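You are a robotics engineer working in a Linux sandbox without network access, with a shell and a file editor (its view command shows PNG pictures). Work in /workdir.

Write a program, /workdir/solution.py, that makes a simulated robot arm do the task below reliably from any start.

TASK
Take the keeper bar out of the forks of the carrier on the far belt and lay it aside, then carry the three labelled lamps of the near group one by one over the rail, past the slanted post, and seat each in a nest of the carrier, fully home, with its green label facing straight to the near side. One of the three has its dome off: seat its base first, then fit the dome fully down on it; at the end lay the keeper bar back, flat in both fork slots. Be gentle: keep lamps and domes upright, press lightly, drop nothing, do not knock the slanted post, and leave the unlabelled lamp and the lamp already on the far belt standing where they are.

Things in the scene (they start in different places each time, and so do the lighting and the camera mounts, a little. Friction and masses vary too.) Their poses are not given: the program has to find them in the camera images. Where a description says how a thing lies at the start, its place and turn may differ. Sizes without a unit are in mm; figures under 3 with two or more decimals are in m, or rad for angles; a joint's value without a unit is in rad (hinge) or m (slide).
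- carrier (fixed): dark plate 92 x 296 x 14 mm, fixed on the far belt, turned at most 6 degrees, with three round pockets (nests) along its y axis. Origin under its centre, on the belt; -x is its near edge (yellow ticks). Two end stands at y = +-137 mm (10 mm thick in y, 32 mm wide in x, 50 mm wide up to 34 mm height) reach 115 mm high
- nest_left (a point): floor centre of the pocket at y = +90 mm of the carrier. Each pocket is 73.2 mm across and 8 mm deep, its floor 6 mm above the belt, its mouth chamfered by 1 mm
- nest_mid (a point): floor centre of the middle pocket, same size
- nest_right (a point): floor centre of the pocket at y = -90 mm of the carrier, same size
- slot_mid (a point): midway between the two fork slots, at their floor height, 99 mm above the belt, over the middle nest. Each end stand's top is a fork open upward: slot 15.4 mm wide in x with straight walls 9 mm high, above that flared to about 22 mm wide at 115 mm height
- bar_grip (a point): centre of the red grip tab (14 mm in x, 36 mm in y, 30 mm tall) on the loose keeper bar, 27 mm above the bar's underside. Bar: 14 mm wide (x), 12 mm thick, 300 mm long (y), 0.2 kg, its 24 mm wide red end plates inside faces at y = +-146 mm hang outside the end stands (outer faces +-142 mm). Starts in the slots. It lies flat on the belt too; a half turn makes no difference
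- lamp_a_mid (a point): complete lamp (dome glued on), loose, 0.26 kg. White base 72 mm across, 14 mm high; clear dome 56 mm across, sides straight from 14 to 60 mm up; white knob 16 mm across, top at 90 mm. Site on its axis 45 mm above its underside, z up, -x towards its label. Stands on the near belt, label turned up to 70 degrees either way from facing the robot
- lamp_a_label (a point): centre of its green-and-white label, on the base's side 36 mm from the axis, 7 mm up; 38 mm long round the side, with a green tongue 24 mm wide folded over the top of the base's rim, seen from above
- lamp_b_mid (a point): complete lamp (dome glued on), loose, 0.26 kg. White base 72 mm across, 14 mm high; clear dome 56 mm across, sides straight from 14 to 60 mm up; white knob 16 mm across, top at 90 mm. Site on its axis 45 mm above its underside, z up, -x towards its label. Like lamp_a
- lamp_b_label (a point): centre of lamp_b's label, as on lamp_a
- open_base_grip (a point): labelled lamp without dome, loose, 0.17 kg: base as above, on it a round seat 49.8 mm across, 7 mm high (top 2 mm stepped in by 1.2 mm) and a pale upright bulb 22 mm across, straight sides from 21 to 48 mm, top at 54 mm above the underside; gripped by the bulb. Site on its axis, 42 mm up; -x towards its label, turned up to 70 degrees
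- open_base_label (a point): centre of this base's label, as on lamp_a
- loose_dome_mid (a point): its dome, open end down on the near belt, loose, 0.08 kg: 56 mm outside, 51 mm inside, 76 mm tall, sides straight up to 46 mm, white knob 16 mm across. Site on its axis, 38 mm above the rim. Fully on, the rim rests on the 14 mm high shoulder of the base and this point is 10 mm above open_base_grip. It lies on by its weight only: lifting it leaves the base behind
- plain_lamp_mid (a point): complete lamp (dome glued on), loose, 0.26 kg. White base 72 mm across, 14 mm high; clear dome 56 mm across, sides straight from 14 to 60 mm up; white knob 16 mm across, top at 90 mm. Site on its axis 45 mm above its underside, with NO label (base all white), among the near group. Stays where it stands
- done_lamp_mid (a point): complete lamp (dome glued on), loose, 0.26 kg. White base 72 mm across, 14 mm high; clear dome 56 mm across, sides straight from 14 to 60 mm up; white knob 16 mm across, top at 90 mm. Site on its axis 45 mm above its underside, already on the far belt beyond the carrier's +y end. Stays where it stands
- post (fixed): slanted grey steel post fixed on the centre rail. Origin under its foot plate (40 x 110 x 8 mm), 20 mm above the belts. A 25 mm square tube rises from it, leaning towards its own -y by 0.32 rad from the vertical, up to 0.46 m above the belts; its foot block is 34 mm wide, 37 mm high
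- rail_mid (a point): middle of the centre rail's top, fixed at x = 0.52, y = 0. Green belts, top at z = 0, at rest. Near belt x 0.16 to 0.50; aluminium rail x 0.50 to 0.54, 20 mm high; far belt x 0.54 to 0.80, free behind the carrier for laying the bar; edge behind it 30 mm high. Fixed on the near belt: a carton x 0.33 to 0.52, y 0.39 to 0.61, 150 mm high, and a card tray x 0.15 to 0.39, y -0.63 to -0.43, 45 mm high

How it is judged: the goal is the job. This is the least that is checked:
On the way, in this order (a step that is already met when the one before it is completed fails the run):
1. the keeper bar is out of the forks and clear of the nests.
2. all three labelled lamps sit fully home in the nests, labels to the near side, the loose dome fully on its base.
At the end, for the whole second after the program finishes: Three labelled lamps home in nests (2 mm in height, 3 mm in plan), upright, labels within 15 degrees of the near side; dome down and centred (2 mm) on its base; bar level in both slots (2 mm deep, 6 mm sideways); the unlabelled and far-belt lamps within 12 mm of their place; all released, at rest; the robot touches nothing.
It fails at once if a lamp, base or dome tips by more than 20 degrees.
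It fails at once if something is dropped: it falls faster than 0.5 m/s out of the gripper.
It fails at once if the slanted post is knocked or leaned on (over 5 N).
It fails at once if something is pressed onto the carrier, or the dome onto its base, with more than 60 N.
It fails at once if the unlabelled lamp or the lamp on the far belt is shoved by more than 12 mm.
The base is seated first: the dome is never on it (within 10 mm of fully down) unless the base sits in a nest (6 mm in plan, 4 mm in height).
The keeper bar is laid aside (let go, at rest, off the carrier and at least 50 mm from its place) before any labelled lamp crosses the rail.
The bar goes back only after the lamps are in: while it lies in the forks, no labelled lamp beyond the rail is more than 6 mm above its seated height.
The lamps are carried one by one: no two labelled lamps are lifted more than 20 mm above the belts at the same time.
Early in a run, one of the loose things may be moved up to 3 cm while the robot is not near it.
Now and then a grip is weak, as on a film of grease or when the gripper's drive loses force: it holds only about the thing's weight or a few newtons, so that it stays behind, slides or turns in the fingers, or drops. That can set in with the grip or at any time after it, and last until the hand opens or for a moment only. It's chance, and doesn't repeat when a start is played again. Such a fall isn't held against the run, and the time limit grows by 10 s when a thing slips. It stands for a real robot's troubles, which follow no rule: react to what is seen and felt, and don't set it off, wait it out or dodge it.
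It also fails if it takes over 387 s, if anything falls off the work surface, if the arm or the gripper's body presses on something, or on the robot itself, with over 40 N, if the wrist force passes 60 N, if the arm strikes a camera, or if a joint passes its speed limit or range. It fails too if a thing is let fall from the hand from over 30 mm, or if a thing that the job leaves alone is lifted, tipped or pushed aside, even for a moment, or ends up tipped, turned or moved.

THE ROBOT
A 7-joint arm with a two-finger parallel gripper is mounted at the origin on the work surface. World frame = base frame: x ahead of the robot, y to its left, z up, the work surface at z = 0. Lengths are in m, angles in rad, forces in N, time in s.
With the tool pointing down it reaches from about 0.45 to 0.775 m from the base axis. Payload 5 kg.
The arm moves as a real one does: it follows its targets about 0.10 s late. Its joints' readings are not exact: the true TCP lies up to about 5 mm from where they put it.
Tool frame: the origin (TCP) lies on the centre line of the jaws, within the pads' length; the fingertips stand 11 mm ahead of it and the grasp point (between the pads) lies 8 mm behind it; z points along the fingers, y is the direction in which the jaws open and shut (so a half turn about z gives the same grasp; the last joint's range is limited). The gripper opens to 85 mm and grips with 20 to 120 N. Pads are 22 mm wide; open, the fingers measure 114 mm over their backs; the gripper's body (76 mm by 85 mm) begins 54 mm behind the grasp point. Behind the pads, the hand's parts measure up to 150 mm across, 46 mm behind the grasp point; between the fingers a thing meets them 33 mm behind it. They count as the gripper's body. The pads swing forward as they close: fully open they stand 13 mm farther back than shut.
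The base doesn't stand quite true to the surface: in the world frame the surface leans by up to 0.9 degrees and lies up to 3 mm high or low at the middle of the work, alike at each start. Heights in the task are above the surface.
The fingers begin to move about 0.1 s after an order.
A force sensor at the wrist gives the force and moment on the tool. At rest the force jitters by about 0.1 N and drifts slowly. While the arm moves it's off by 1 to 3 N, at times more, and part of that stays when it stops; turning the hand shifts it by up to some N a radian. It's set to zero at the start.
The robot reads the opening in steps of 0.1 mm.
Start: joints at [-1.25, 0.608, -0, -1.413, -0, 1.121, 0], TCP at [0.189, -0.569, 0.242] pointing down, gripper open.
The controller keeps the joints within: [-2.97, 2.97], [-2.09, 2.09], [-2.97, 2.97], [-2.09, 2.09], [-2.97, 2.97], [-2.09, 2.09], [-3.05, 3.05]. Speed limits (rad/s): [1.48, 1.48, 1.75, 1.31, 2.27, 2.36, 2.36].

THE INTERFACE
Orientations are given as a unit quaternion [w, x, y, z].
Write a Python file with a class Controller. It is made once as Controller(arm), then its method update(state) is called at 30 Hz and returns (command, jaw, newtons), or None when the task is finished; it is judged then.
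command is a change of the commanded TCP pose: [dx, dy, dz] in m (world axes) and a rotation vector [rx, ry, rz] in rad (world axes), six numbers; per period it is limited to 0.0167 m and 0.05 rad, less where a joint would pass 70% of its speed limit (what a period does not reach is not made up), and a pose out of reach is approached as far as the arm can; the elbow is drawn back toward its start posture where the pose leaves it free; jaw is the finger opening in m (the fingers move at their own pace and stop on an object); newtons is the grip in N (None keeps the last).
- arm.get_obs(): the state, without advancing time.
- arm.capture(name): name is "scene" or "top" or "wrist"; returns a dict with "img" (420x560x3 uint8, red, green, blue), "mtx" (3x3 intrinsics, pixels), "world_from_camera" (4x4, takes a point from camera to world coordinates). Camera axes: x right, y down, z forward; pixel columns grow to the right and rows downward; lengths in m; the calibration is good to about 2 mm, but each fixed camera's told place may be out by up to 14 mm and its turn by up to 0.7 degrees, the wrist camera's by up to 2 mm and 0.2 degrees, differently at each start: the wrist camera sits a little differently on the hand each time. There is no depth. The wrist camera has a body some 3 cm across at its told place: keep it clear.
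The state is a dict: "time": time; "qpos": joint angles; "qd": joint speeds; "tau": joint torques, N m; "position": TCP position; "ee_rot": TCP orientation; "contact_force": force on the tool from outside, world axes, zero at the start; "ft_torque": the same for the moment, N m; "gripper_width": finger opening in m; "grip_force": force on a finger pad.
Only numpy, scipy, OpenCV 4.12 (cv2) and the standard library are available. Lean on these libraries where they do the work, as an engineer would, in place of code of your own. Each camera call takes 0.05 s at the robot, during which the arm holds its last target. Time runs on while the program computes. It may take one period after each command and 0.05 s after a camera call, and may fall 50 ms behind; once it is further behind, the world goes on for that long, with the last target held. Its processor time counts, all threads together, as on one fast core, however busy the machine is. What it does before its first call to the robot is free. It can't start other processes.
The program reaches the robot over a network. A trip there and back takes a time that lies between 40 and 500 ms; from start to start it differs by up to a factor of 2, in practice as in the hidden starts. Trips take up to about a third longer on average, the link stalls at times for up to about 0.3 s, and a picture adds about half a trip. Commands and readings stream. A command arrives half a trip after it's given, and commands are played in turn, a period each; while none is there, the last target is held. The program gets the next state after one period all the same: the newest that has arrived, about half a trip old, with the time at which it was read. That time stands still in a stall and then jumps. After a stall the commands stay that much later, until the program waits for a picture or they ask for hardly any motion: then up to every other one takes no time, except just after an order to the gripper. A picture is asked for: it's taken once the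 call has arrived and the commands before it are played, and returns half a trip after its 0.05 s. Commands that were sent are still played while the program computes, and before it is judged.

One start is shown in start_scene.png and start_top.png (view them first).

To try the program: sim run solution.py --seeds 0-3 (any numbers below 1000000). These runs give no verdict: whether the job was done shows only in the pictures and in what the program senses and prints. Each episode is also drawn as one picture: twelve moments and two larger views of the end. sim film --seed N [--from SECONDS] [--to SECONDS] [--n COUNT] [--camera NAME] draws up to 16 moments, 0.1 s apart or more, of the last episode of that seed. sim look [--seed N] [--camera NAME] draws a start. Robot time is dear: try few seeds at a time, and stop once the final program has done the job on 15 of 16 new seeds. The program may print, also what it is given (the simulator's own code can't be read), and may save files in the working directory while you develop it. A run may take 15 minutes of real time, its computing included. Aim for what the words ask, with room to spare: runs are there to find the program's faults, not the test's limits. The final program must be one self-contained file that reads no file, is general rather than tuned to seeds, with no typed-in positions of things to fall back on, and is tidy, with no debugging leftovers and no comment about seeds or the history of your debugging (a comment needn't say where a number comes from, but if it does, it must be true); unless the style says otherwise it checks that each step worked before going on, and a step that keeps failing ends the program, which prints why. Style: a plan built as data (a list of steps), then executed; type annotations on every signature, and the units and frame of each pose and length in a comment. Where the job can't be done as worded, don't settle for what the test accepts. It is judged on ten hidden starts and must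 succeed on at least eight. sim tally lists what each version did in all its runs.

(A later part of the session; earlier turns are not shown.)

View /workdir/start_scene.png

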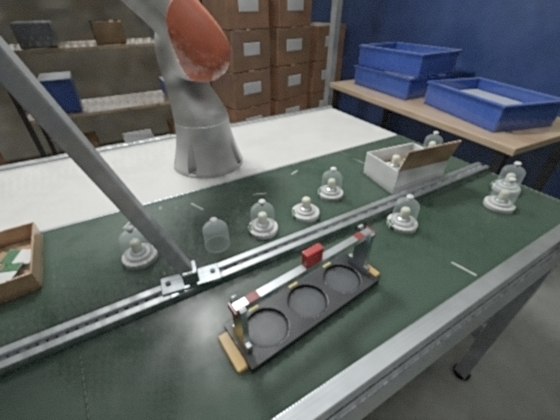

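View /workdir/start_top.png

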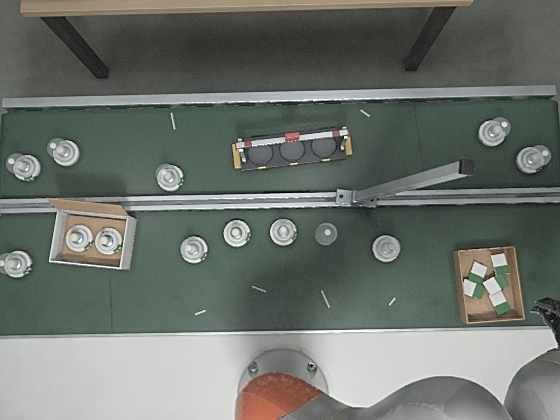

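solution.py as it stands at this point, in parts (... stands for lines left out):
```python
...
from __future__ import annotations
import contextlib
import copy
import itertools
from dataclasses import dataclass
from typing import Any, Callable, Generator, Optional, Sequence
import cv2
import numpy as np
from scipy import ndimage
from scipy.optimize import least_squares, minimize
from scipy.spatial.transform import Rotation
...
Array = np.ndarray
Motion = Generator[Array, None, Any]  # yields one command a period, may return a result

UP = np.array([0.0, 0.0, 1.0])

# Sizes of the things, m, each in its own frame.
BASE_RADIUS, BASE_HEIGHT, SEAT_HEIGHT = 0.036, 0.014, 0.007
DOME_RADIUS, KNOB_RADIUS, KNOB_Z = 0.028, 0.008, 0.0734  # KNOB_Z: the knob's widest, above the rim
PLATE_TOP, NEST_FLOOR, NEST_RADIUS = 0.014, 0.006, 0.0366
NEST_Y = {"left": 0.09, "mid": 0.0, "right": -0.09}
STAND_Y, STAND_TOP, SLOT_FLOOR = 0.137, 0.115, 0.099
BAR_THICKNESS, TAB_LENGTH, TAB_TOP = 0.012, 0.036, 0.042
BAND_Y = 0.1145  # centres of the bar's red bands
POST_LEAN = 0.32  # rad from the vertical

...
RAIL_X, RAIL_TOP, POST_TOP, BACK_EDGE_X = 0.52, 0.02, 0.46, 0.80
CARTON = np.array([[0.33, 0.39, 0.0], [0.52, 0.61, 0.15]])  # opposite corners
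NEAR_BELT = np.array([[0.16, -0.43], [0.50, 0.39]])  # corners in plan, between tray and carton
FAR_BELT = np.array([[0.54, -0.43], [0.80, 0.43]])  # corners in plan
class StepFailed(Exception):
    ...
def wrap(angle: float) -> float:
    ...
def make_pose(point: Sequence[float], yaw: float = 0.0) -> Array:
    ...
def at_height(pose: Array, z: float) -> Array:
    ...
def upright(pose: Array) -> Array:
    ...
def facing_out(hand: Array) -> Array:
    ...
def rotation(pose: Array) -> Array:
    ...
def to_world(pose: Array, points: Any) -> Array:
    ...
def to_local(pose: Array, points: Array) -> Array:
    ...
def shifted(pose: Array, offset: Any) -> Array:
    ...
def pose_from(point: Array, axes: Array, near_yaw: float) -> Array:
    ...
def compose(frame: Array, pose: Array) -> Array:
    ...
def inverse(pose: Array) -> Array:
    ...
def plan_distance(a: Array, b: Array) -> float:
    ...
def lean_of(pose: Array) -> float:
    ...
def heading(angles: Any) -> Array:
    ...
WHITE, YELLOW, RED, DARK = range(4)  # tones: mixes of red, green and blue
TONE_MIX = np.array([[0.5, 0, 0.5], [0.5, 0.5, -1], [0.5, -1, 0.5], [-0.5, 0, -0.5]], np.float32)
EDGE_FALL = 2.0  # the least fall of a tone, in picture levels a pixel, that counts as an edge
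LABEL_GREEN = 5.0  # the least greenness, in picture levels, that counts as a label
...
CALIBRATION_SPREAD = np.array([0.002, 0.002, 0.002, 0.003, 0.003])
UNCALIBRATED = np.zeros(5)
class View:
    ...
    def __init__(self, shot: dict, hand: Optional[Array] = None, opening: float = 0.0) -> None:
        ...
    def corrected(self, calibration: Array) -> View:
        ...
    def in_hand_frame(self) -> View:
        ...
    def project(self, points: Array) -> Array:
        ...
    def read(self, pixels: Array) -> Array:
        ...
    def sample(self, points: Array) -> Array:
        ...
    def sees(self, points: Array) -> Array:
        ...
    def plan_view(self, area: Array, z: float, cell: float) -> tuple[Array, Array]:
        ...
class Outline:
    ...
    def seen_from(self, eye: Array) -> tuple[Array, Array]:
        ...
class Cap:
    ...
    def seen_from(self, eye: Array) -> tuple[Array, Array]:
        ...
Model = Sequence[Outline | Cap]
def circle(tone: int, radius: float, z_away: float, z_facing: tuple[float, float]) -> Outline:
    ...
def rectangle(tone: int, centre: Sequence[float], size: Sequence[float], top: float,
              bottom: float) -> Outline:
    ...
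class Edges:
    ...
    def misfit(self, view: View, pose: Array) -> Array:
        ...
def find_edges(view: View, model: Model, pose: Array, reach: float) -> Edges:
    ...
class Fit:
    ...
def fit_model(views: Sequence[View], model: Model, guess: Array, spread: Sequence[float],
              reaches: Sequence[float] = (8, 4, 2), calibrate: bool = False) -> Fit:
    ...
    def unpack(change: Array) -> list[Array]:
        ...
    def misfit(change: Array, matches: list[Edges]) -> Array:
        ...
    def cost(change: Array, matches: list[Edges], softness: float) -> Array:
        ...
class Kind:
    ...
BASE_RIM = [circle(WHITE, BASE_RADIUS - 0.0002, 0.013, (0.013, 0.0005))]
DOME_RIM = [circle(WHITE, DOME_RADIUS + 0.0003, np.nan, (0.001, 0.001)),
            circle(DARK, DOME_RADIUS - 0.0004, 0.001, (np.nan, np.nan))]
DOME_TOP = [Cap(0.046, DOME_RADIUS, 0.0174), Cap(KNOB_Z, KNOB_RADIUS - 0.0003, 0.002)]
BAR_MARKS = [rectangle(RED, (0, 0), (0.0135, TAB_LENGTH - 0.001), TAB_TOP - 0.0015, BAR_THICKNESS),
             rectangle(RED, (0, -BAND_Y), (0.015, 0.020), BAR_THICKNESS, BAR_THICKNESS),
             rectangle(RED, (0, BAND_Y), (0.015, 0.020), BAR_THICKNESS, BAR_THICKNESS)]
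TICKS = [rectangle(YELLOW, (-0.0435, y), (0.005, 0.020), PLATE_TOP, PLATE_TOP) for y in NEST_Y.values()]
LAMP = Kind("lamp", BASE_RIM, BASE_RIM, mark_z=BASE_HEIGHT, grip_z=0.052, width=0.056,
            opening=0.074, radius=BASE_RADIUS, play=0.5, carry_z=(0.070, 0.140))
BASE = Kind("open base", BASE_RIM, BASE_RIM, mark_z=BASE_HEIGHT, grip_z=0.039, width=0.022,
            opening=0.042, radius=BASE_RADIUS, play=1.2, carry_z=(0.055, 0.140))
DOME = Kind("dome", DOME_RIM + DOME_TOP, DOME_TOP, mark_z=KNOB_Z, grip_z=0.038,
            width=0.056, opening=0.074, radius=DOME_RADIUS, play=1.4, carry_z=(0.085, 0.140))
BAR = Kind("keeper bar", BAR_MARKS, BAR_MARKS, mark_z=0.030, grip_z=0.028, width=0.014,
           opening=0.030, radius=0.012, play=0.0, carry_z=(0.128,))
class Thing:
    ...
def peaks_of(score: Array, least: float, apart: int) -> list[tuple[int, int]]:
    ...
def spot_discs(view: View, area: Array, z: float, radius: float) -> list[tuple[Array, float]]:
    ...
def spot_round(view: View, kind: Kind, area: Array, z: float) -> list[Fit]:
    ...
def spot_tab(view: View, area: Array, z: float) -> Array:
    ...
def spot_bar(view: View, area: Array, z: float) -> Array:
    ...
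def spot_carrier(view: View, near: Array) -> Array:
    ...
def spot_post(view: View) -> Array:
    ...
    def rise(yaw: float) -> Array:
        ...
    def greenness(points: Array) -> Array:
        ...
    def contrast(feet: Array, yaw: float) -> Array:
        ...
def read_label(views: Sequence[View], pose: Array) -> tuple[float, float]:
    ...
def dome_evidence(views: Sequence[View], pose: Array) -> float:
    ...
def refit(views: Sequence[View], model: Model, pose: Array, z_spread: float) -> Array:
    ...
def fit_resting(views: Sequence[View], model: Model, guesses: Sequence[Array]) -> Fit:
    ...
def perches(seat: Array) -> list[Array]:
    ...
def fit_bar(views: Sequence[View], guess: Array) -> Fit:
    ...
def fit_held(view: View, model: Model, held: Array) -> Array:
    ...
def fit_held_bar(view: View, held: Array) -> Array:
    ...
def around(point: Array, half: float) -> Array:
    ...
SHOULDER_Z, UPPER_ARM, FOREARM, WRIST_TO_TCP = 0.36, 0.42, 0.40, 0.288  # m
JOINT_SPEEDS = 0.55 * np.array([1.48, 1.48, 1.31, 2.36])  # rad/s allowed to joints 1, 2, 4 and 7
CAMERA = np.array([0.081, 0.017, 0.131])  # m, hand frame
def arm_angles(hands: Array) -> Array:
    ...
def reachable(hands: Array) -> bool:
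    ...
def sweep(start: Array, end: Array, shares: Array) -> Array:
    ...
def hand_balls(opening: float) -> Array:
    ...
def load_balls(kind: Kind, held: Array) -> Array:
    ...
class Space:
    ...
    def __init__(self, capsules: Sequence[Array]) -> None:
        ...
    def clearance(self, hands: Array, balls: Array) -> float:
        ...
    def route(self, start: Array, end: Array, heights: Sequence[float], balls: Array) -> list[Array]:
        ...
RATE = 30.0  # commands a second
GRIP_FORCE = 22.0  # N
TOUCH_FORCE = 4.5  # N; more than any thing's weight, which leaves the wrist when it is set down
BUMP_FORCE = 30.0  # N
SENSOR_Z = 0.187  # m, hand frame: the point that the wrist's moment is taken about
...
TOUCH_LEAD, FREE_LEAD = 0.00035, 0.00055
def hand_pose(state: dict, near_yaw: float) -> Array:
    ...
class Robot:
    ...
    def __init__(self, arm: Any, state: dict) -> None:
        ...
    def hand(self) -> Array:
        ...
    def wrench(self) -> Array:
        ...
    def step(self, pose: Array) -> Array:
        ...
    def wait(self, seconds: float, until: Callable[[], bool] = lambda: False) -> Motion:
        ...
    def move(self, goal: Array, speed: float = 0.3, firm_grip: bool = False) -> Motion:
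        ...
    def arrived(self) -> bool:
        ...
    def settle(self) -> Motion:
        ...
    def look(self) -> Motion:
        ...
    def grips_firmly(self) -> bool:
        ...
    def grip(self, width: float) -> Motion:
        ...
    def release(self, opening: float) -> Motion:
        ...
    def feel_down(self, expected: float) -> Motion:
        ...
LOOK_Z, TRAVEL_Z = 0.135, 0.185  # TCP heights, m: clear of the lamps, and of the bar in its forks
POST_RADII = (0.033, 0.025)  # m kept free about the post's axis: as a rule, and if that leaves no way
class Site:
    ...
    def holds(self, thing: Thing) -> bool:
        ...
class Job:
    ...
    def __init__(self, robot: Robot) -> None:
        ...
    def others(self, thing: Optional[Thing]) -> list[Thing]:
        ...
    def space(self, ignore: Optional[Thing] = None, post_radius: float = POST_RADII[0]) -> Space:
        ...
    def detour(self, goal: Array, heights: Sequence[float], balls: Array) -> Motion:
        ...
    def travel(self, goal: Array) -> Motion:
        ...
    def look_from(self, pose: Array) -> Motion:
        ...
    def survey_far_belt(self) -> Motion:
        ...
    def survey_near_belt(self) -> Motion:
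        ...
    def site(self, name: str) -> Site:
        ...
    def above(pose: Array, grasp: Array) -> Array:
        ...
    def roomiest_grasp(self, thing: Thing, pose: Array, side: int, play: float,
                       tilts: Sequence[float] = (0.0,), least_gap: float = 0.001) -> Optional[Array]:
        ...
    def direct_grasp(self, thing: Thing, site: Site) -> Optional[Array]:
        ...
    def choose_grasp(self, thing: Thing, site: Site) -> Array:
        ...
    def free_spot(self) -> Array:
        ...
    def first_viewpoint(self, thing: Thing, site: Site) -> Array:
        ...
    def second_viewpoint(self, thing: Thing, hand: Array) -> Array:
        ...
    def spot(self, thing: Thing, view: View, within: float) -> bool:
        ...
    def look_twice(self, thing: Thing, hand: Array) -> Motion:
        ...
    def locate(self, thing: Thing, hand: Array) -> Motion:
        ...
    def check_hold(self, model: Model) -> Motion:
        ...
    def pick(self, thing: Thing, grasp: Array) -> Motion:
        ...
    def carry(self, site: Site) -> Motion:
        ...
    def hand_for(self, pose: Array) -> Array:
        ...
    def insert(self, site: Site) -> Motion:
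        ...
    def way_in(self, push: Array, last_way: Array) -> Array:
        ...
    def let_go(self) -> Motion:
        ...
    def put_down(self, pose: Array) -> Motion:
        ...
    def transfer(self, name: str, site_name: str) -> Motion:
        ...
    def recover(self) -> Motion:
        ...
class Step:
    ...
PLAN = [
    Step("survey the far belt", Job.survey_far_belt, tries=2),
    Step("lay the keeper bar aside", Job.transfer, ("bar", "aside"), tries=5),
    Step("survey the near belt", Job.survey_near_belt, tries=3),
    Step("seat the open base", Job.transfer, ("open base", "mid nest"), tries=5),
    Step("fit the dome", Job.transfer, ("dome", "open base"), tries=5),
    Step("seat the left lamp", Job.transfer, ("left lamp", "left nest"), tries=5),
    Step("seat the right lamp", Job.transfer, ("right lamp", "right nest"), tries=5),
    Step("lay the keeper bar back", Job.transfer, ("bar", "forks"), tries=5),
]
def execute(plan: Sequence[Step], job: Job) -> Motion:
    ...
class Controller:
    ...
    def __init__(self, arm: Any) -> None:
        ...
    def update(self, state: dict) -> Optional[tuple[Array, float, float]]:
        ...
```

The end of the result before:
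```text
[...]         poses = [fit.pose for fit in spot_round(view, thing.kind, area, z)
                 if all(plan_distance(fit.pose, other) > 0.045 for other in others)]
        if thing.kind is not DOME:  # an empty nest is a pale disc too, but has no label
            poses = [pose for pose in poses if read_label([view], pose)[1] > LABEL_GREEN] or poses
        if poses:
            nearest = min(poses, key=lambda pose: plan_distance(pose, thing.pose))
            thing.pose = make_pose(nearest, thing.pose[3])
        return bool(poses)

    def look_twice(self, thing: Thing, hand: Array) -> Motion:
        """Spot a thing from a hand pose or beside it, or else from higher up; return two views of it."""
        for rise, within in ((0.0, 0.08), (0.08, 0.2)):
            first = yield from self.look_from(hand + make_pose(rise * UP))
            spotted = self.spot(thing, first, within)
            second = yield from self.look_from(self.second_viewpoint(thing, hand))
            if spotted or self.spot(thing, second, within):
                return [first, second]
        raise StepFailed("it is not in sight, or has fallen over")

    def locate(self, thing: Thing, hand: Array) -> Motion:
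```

```bash
cd /workdir && sed -i 's/^PLATE_TOP, NEST_FLOOR, NEST_RADIUS = 0.014, 0.006, 0.0366/PLATE_TOP, NEST_FLOOR = 0.014, 0.006/' solution.py && sim run solution.py --seeds 23-28 2>&1 | tee dev/final1.txt | grep -v ": done" ; grep -c "bar back: done" dev/final1.txt
```

```text
seed 23: ran (233.96 s, 4.22 s of it while the program computed)
  peaks (forces smoothed over 0.04 s; joint_speed as a share of its limit): {'wrist_N': 15.33, 'joint_speed': 0.52}
  printed:
    145.1 s  seat the left lamp: failed, it slipped out of the fingers
seed 24: ran (233.22 s, 4.3 s of it while the program computed)
  peaks (forces smoothed over 0.04 s; joint_speed as a share of its limit): {'wrist_N': 12.26, 'joint_speed': 0.52}
  printed:
seed 25: ran (247.87 s, 4.82 s of it while the program computed)
  peaks (forces smoothed over 0.04 s; joint_speed as a share of its limit): {'wrist_N': 13.21, 'joint_speed': 0.51}
  printed:
seed 26: ran (256.47 s, 4.41 s of it while the program computed)
  peaks (forces smoothed over 0.04 s; joint_speed as a share of its limit): {'wrist_N': 16.69, 'joint_speed': 0.5}
  printed:
seed 27: ran (261.07 s, 6.53 s of it while the program computed)
  peaks (forces smoothed over 0.04 s; joint_speed as a share of its limit): {'wrist_N': 14.46, 'joint_speed': 0.51}
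  printed:
     63.2 s  seat the open base: failed, the grip is weak
    138.0 s  seat the left lamp: failed, it is slipping in the fingers
    152.4 s  seat the left lamp: failed, it slipped out of the fingers
seed 28: ran (282.82 s, 4.48 s of it while the program computed)
  peaks (forces smoothed over 0.04 s; joint_speed as a share of its limit): {'wrist_N': 17.14, 'joint_speed': 0.51}
  printed:
    235.4 s  lay the keeper bar back: failed, the grip is weak
seed 23 drawn, picture: /workdir/pics/film_64_23.png
seed 24 drawn, picture: /workdir/pics/film_64_24.png
seed 25 drawn, picture: /workdir/pics/film_64_25.png
seed 26 drawn, picture: /workdir/pics/film_64_26.png
seed 27 drawn, picture: /workdir/pics/film_64_27.png
seed 28 drawn, picture: /workdir/pics/film_64_28.png
6 run
6
```

```bash
cd /workdir && sim film --seed 23 --from 142.5 --to 146.5 --n 12 --camera wrist; sim film --seed 27 --from 149.8 --to 153.8 --n 12 --camera wrist
```

```text
picture: /workdir/pics/part_1_23.png
picture: /workdir/pics/part_2_27.png
```

View /workdir/pics/part_1_23.png

View /workdir/pics/part_2_27.png

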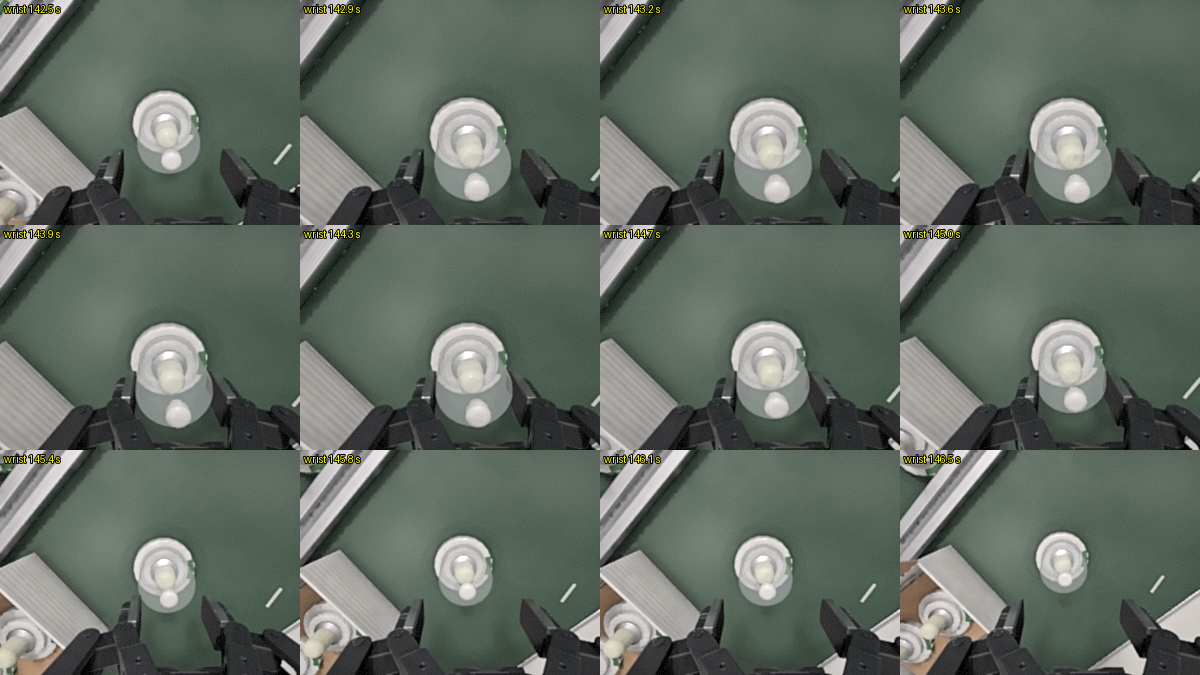

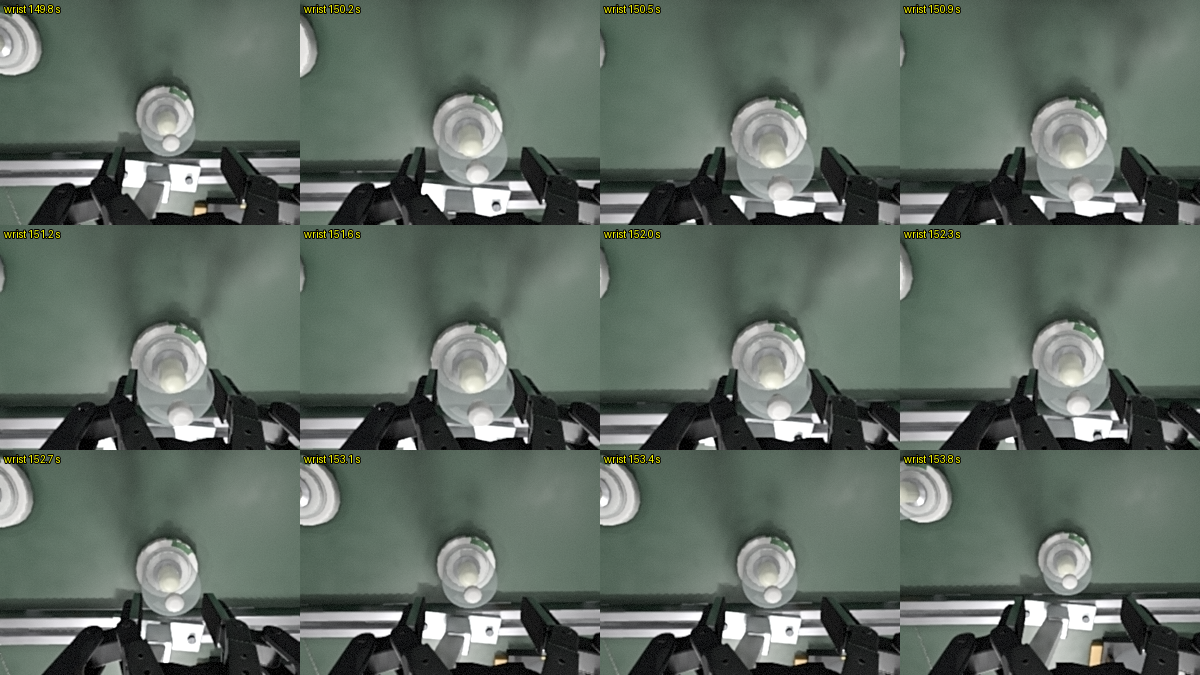

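```bash
cd /workdir && sim run solution.py --seeds 29-33 2>&1 | tee dev/final2.txt | grep -v ": done" ; grep -c "bar back: done" dev/final2.txt
```

```text
seed 29: ran (234.43 s, 4.11 s of it while the program computed)
  peaks (forces smoothed over 0.04 s; joint_speed as a share of its limit): {'wrist_N': 13.53, 'joint_speed': 0.51}
  printed:
     22.0 s  lay the keeper bar aside: failed, the grip is weak
seed 30: ran (234.62 s, 4.46 s of it while the program computed)
  peaks (forces smoothed over 0.04 s; joint_speed as a share of its limit): {'wrist_N': 13.86, 'joint_speed': 0.51}
  printed:
seed 31: ran (228.12 s, 3.81 s of it while the program computed)
  peaks (forces smoothed over 0.04 s; joint_speed as a share of its limit): {'wrist_N': 11.72, 'joint_speed': 0.5}
  printed:
seed 32: ran (217.87 s, 4.53 s of it while the program computed)
  peaks (forces smoothed over 0.04 s; joint_speed as a share of its limit): {'wrist_N': 12.47, 'joint_speed': 0.52}
  printed:
    126.0 s  seat the left lamp: failed, the grip is weak
seed 33: ran (223.27 s, 3.88 s of it while the program computed)
  peaks (forces smoothed over 0.04 s; joint_speed as a share of its limit): {'wrist_N': 13.6, 'joint_speed': 0.51}
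  printed:
    166.0 s  seat the right lamp: failed, it slipped out of the fingers
seed 29 drawn, picture: /workdir/pics/film_69_29.png
seed 30 drawn, picture: /workdir/pics/film_69_30.png
seed 31 drawn, picture: /workdir/pics/film_69_31.png
seed 32 drawn, picture: /workdir/pics/film_69_32.png
seed 33 drawn, picture: /workdir/pics/film_69_33.png
5 run
5
```

```bash
cd /workdir && sim run solution.py --seeds 34-38 2>&1 | tee dev/final3.txt | grep -v ": done" ; grep -c "bar back: done" dev/final3.txt; sim film --seed 33 --from 163.5 --to 167.5 --n 12 --camera wrist
```

```text
seed 34: ran (247.61 s, 5.24 s of it while the program computed)
  peaks (forces smoothed over 0.04 s; joint_speed as a share of its limit): {'wrist_N': 17.46, 'joint_speed': 0.51}
  printed:
    166.9 s  seat the right lamp: failed, it is slipping in the fingers
    184.2 s  seat the right lamp: failed, it slipped out of the fingers
seed 35: ran (274.39 s, 3.73 s of it while the program computed)
  peaks (forces smoothed over 0.04 s; joint_speed as a share of its limit): {'wrist_N': 13.82, 'joint_speed': 0.52}
  printed:
seed 36: ran (203.6 s, 4.28 s of it while the program computed)
  peaks (forces smoothed over 0.04 s; joint_speed as a share of its limit): {'wrist_N': 12.75, 'joint_speed': 0.51}
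  printed:
seed 37: ran (229.92 s, 3.69 s of it while the program computed)
  peaks (forces smoothed over 0.04 s; joint_speed as a share of its limit): {'wrist_N': 12.44, 'joint_speed': 0.51}
  printed:
seed 38: ran (211.99 s, 4.17 s of it while the program computed)
  peaks (forces smoothed over 0.04 s; joint_speed as a share of its limit): {'wrist_N': 10.79, 'joint_speed': 0.52}
  printed:
seed 34 drawn, picture: /workdir/pics/film_74_34.png
seed 35 drawn, picture: /workdir/pics/film_74_35.png
seed 36 drawn, picture: /workdir/pics/film_74_36.png
seed 37 drawn, picture: /workdir/pics/film_74_37.png
seed 38 drawn, picture: /workdir/pics/film_74_38.png
5 run
5
picture: /workdir/pics/part_3_33.png
```

```bash
cd /workdir && python3 - <<'E'
import cv2,glob,numpy as np
ims=[]
for s in range(23,39):
    f=[x for x in glob.glob(f'pics/film_*_{s}.png')][0];im=cv2.imread(f)
    a=cv2.resize(im[675:1125,130:530],(222,250),interpolation=cv2.INTER_AREA);b=cv2.resize(im[450:675,920:1180],(289,250),interpolation=cv2.INTER_CUBIC)
    ims.append(cv2.putText(np.hstack([a,b]),str(s),(5,22),0,.7,(0,255,255),2))
cv2.imwrite('m.png',np.vstack([np.hstack(ims[i:i+4]) for i in range(0,16,4)]))
E
sim film --seed 34 --from 164 --to 186 --n 16 --camera wrist; sim tally | tail -25
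```

View /workdir/m.png

View /workdir/pics/part_3_33.png

View /workdir/pics/part_4_34.png

```text
picture: /workdir/pics/part_4_34.png
versions 1-2: 3 runs
version 3, dev/p2.py: 1 runs, on seeds 3; peak wrist force 38 N, highest fall 0 mm, largest shift of a thing to be left alone 1 mm
version 4, dev/run.py: 2 runs, on seeds 3-4; peak wrist force 8 N, highest fall 0 mm, largest shift of a thing to be left alone 0 mm
version 5, dev/run.py: 2 runs, on seeds 3-4; peak wrist force 15 N, highest fall 0 mm, largest shift of a thing to be left alone 0 mm
version 6, dev/run.py: 4 runs, on seeds 4-7; peak wrist force 13 N, highest fall 0 mm, largest shift of a thing to be left alone 0 mm
version 7, dev/run.py: 4 runs, on seeds 4-7; peak wrist force 13 N, highest fall 0 mm, largest shift of a thing to be left alone 0 mm
version 8, dev/run.py: 3 runs, on seeds 8-10; peak wrist force 14 N, highest fall 98 mm, largest shift of a thing to be left alone 0 mm
version 9, dev/run.py: 3 runs, on seeds 8-10; peak wrist force 14 N, highest fall 118 mm, largest shift of a thing to be left alone 0 mm
version 10, dev/run.py: 8 runs, on seeds 11-18; peak wrist force 15 N, highest fall 0 mm, largest shift of a thing to be left alone 0 mm
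version 11, dev/p3.py: 19 runs, on seeds 0-18; peak wrist force 0 N, highest fall 0 mm, largest shift of a thing to be left alone 0 mm
version 12, dev/run.py: 5 runs, on seeds 11-12,14-15,17; peak wrist force 16 N, highest fall 0 mm, largest shift of a thing to be left alone 0 mm
version 13, dev/run.py: 4 runs, on seeds 19-22; peak wrist force 14 N, highest fall 0 mm, largest shift of a thing to be left alone 0 mm
version 14, solution.py as it stands: 16 runs, on seeds 23-38; peak wrist force 18 N, highest fall 0 mm, largest shift of a thing to be left alone 0 mm
```

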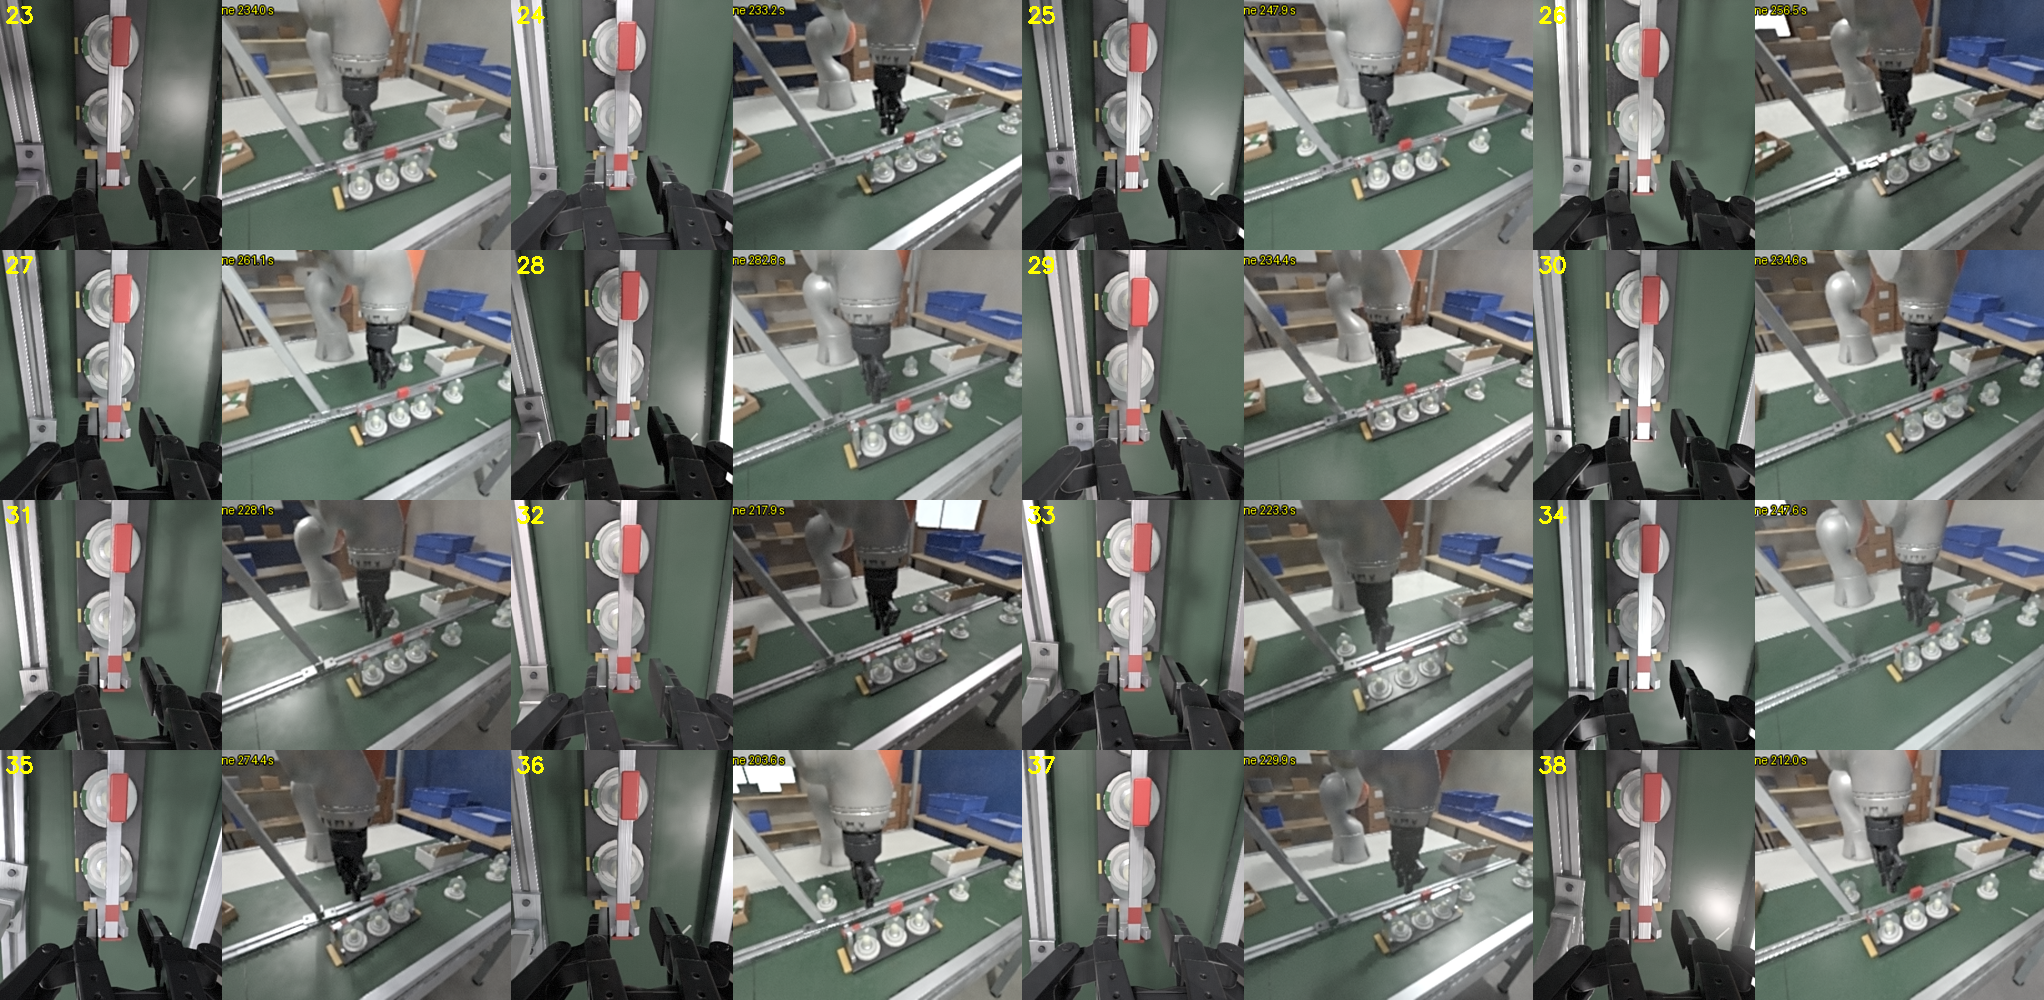

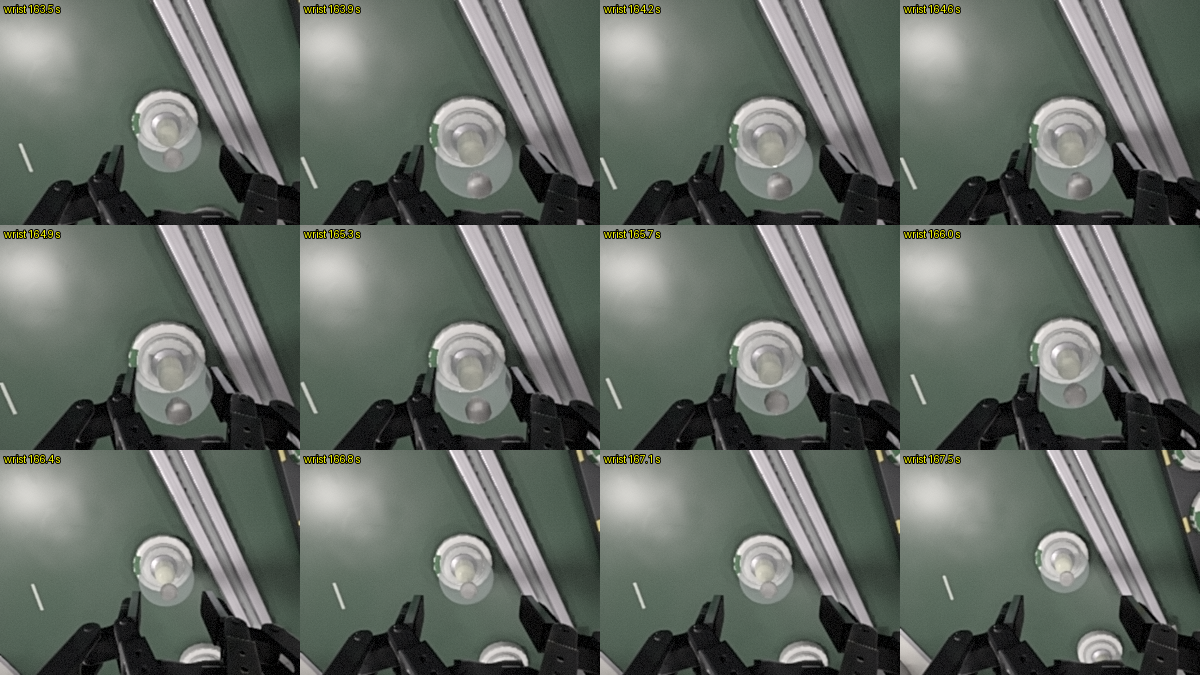

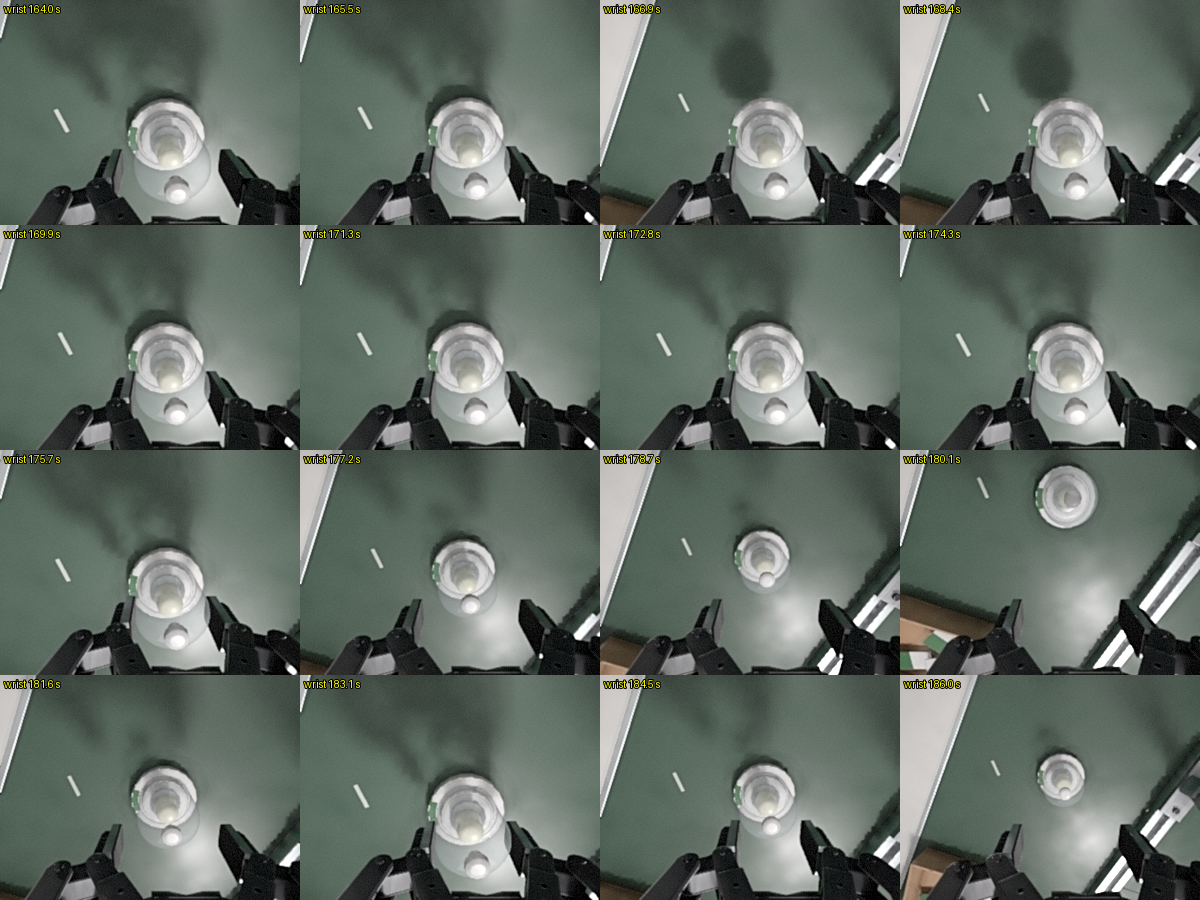

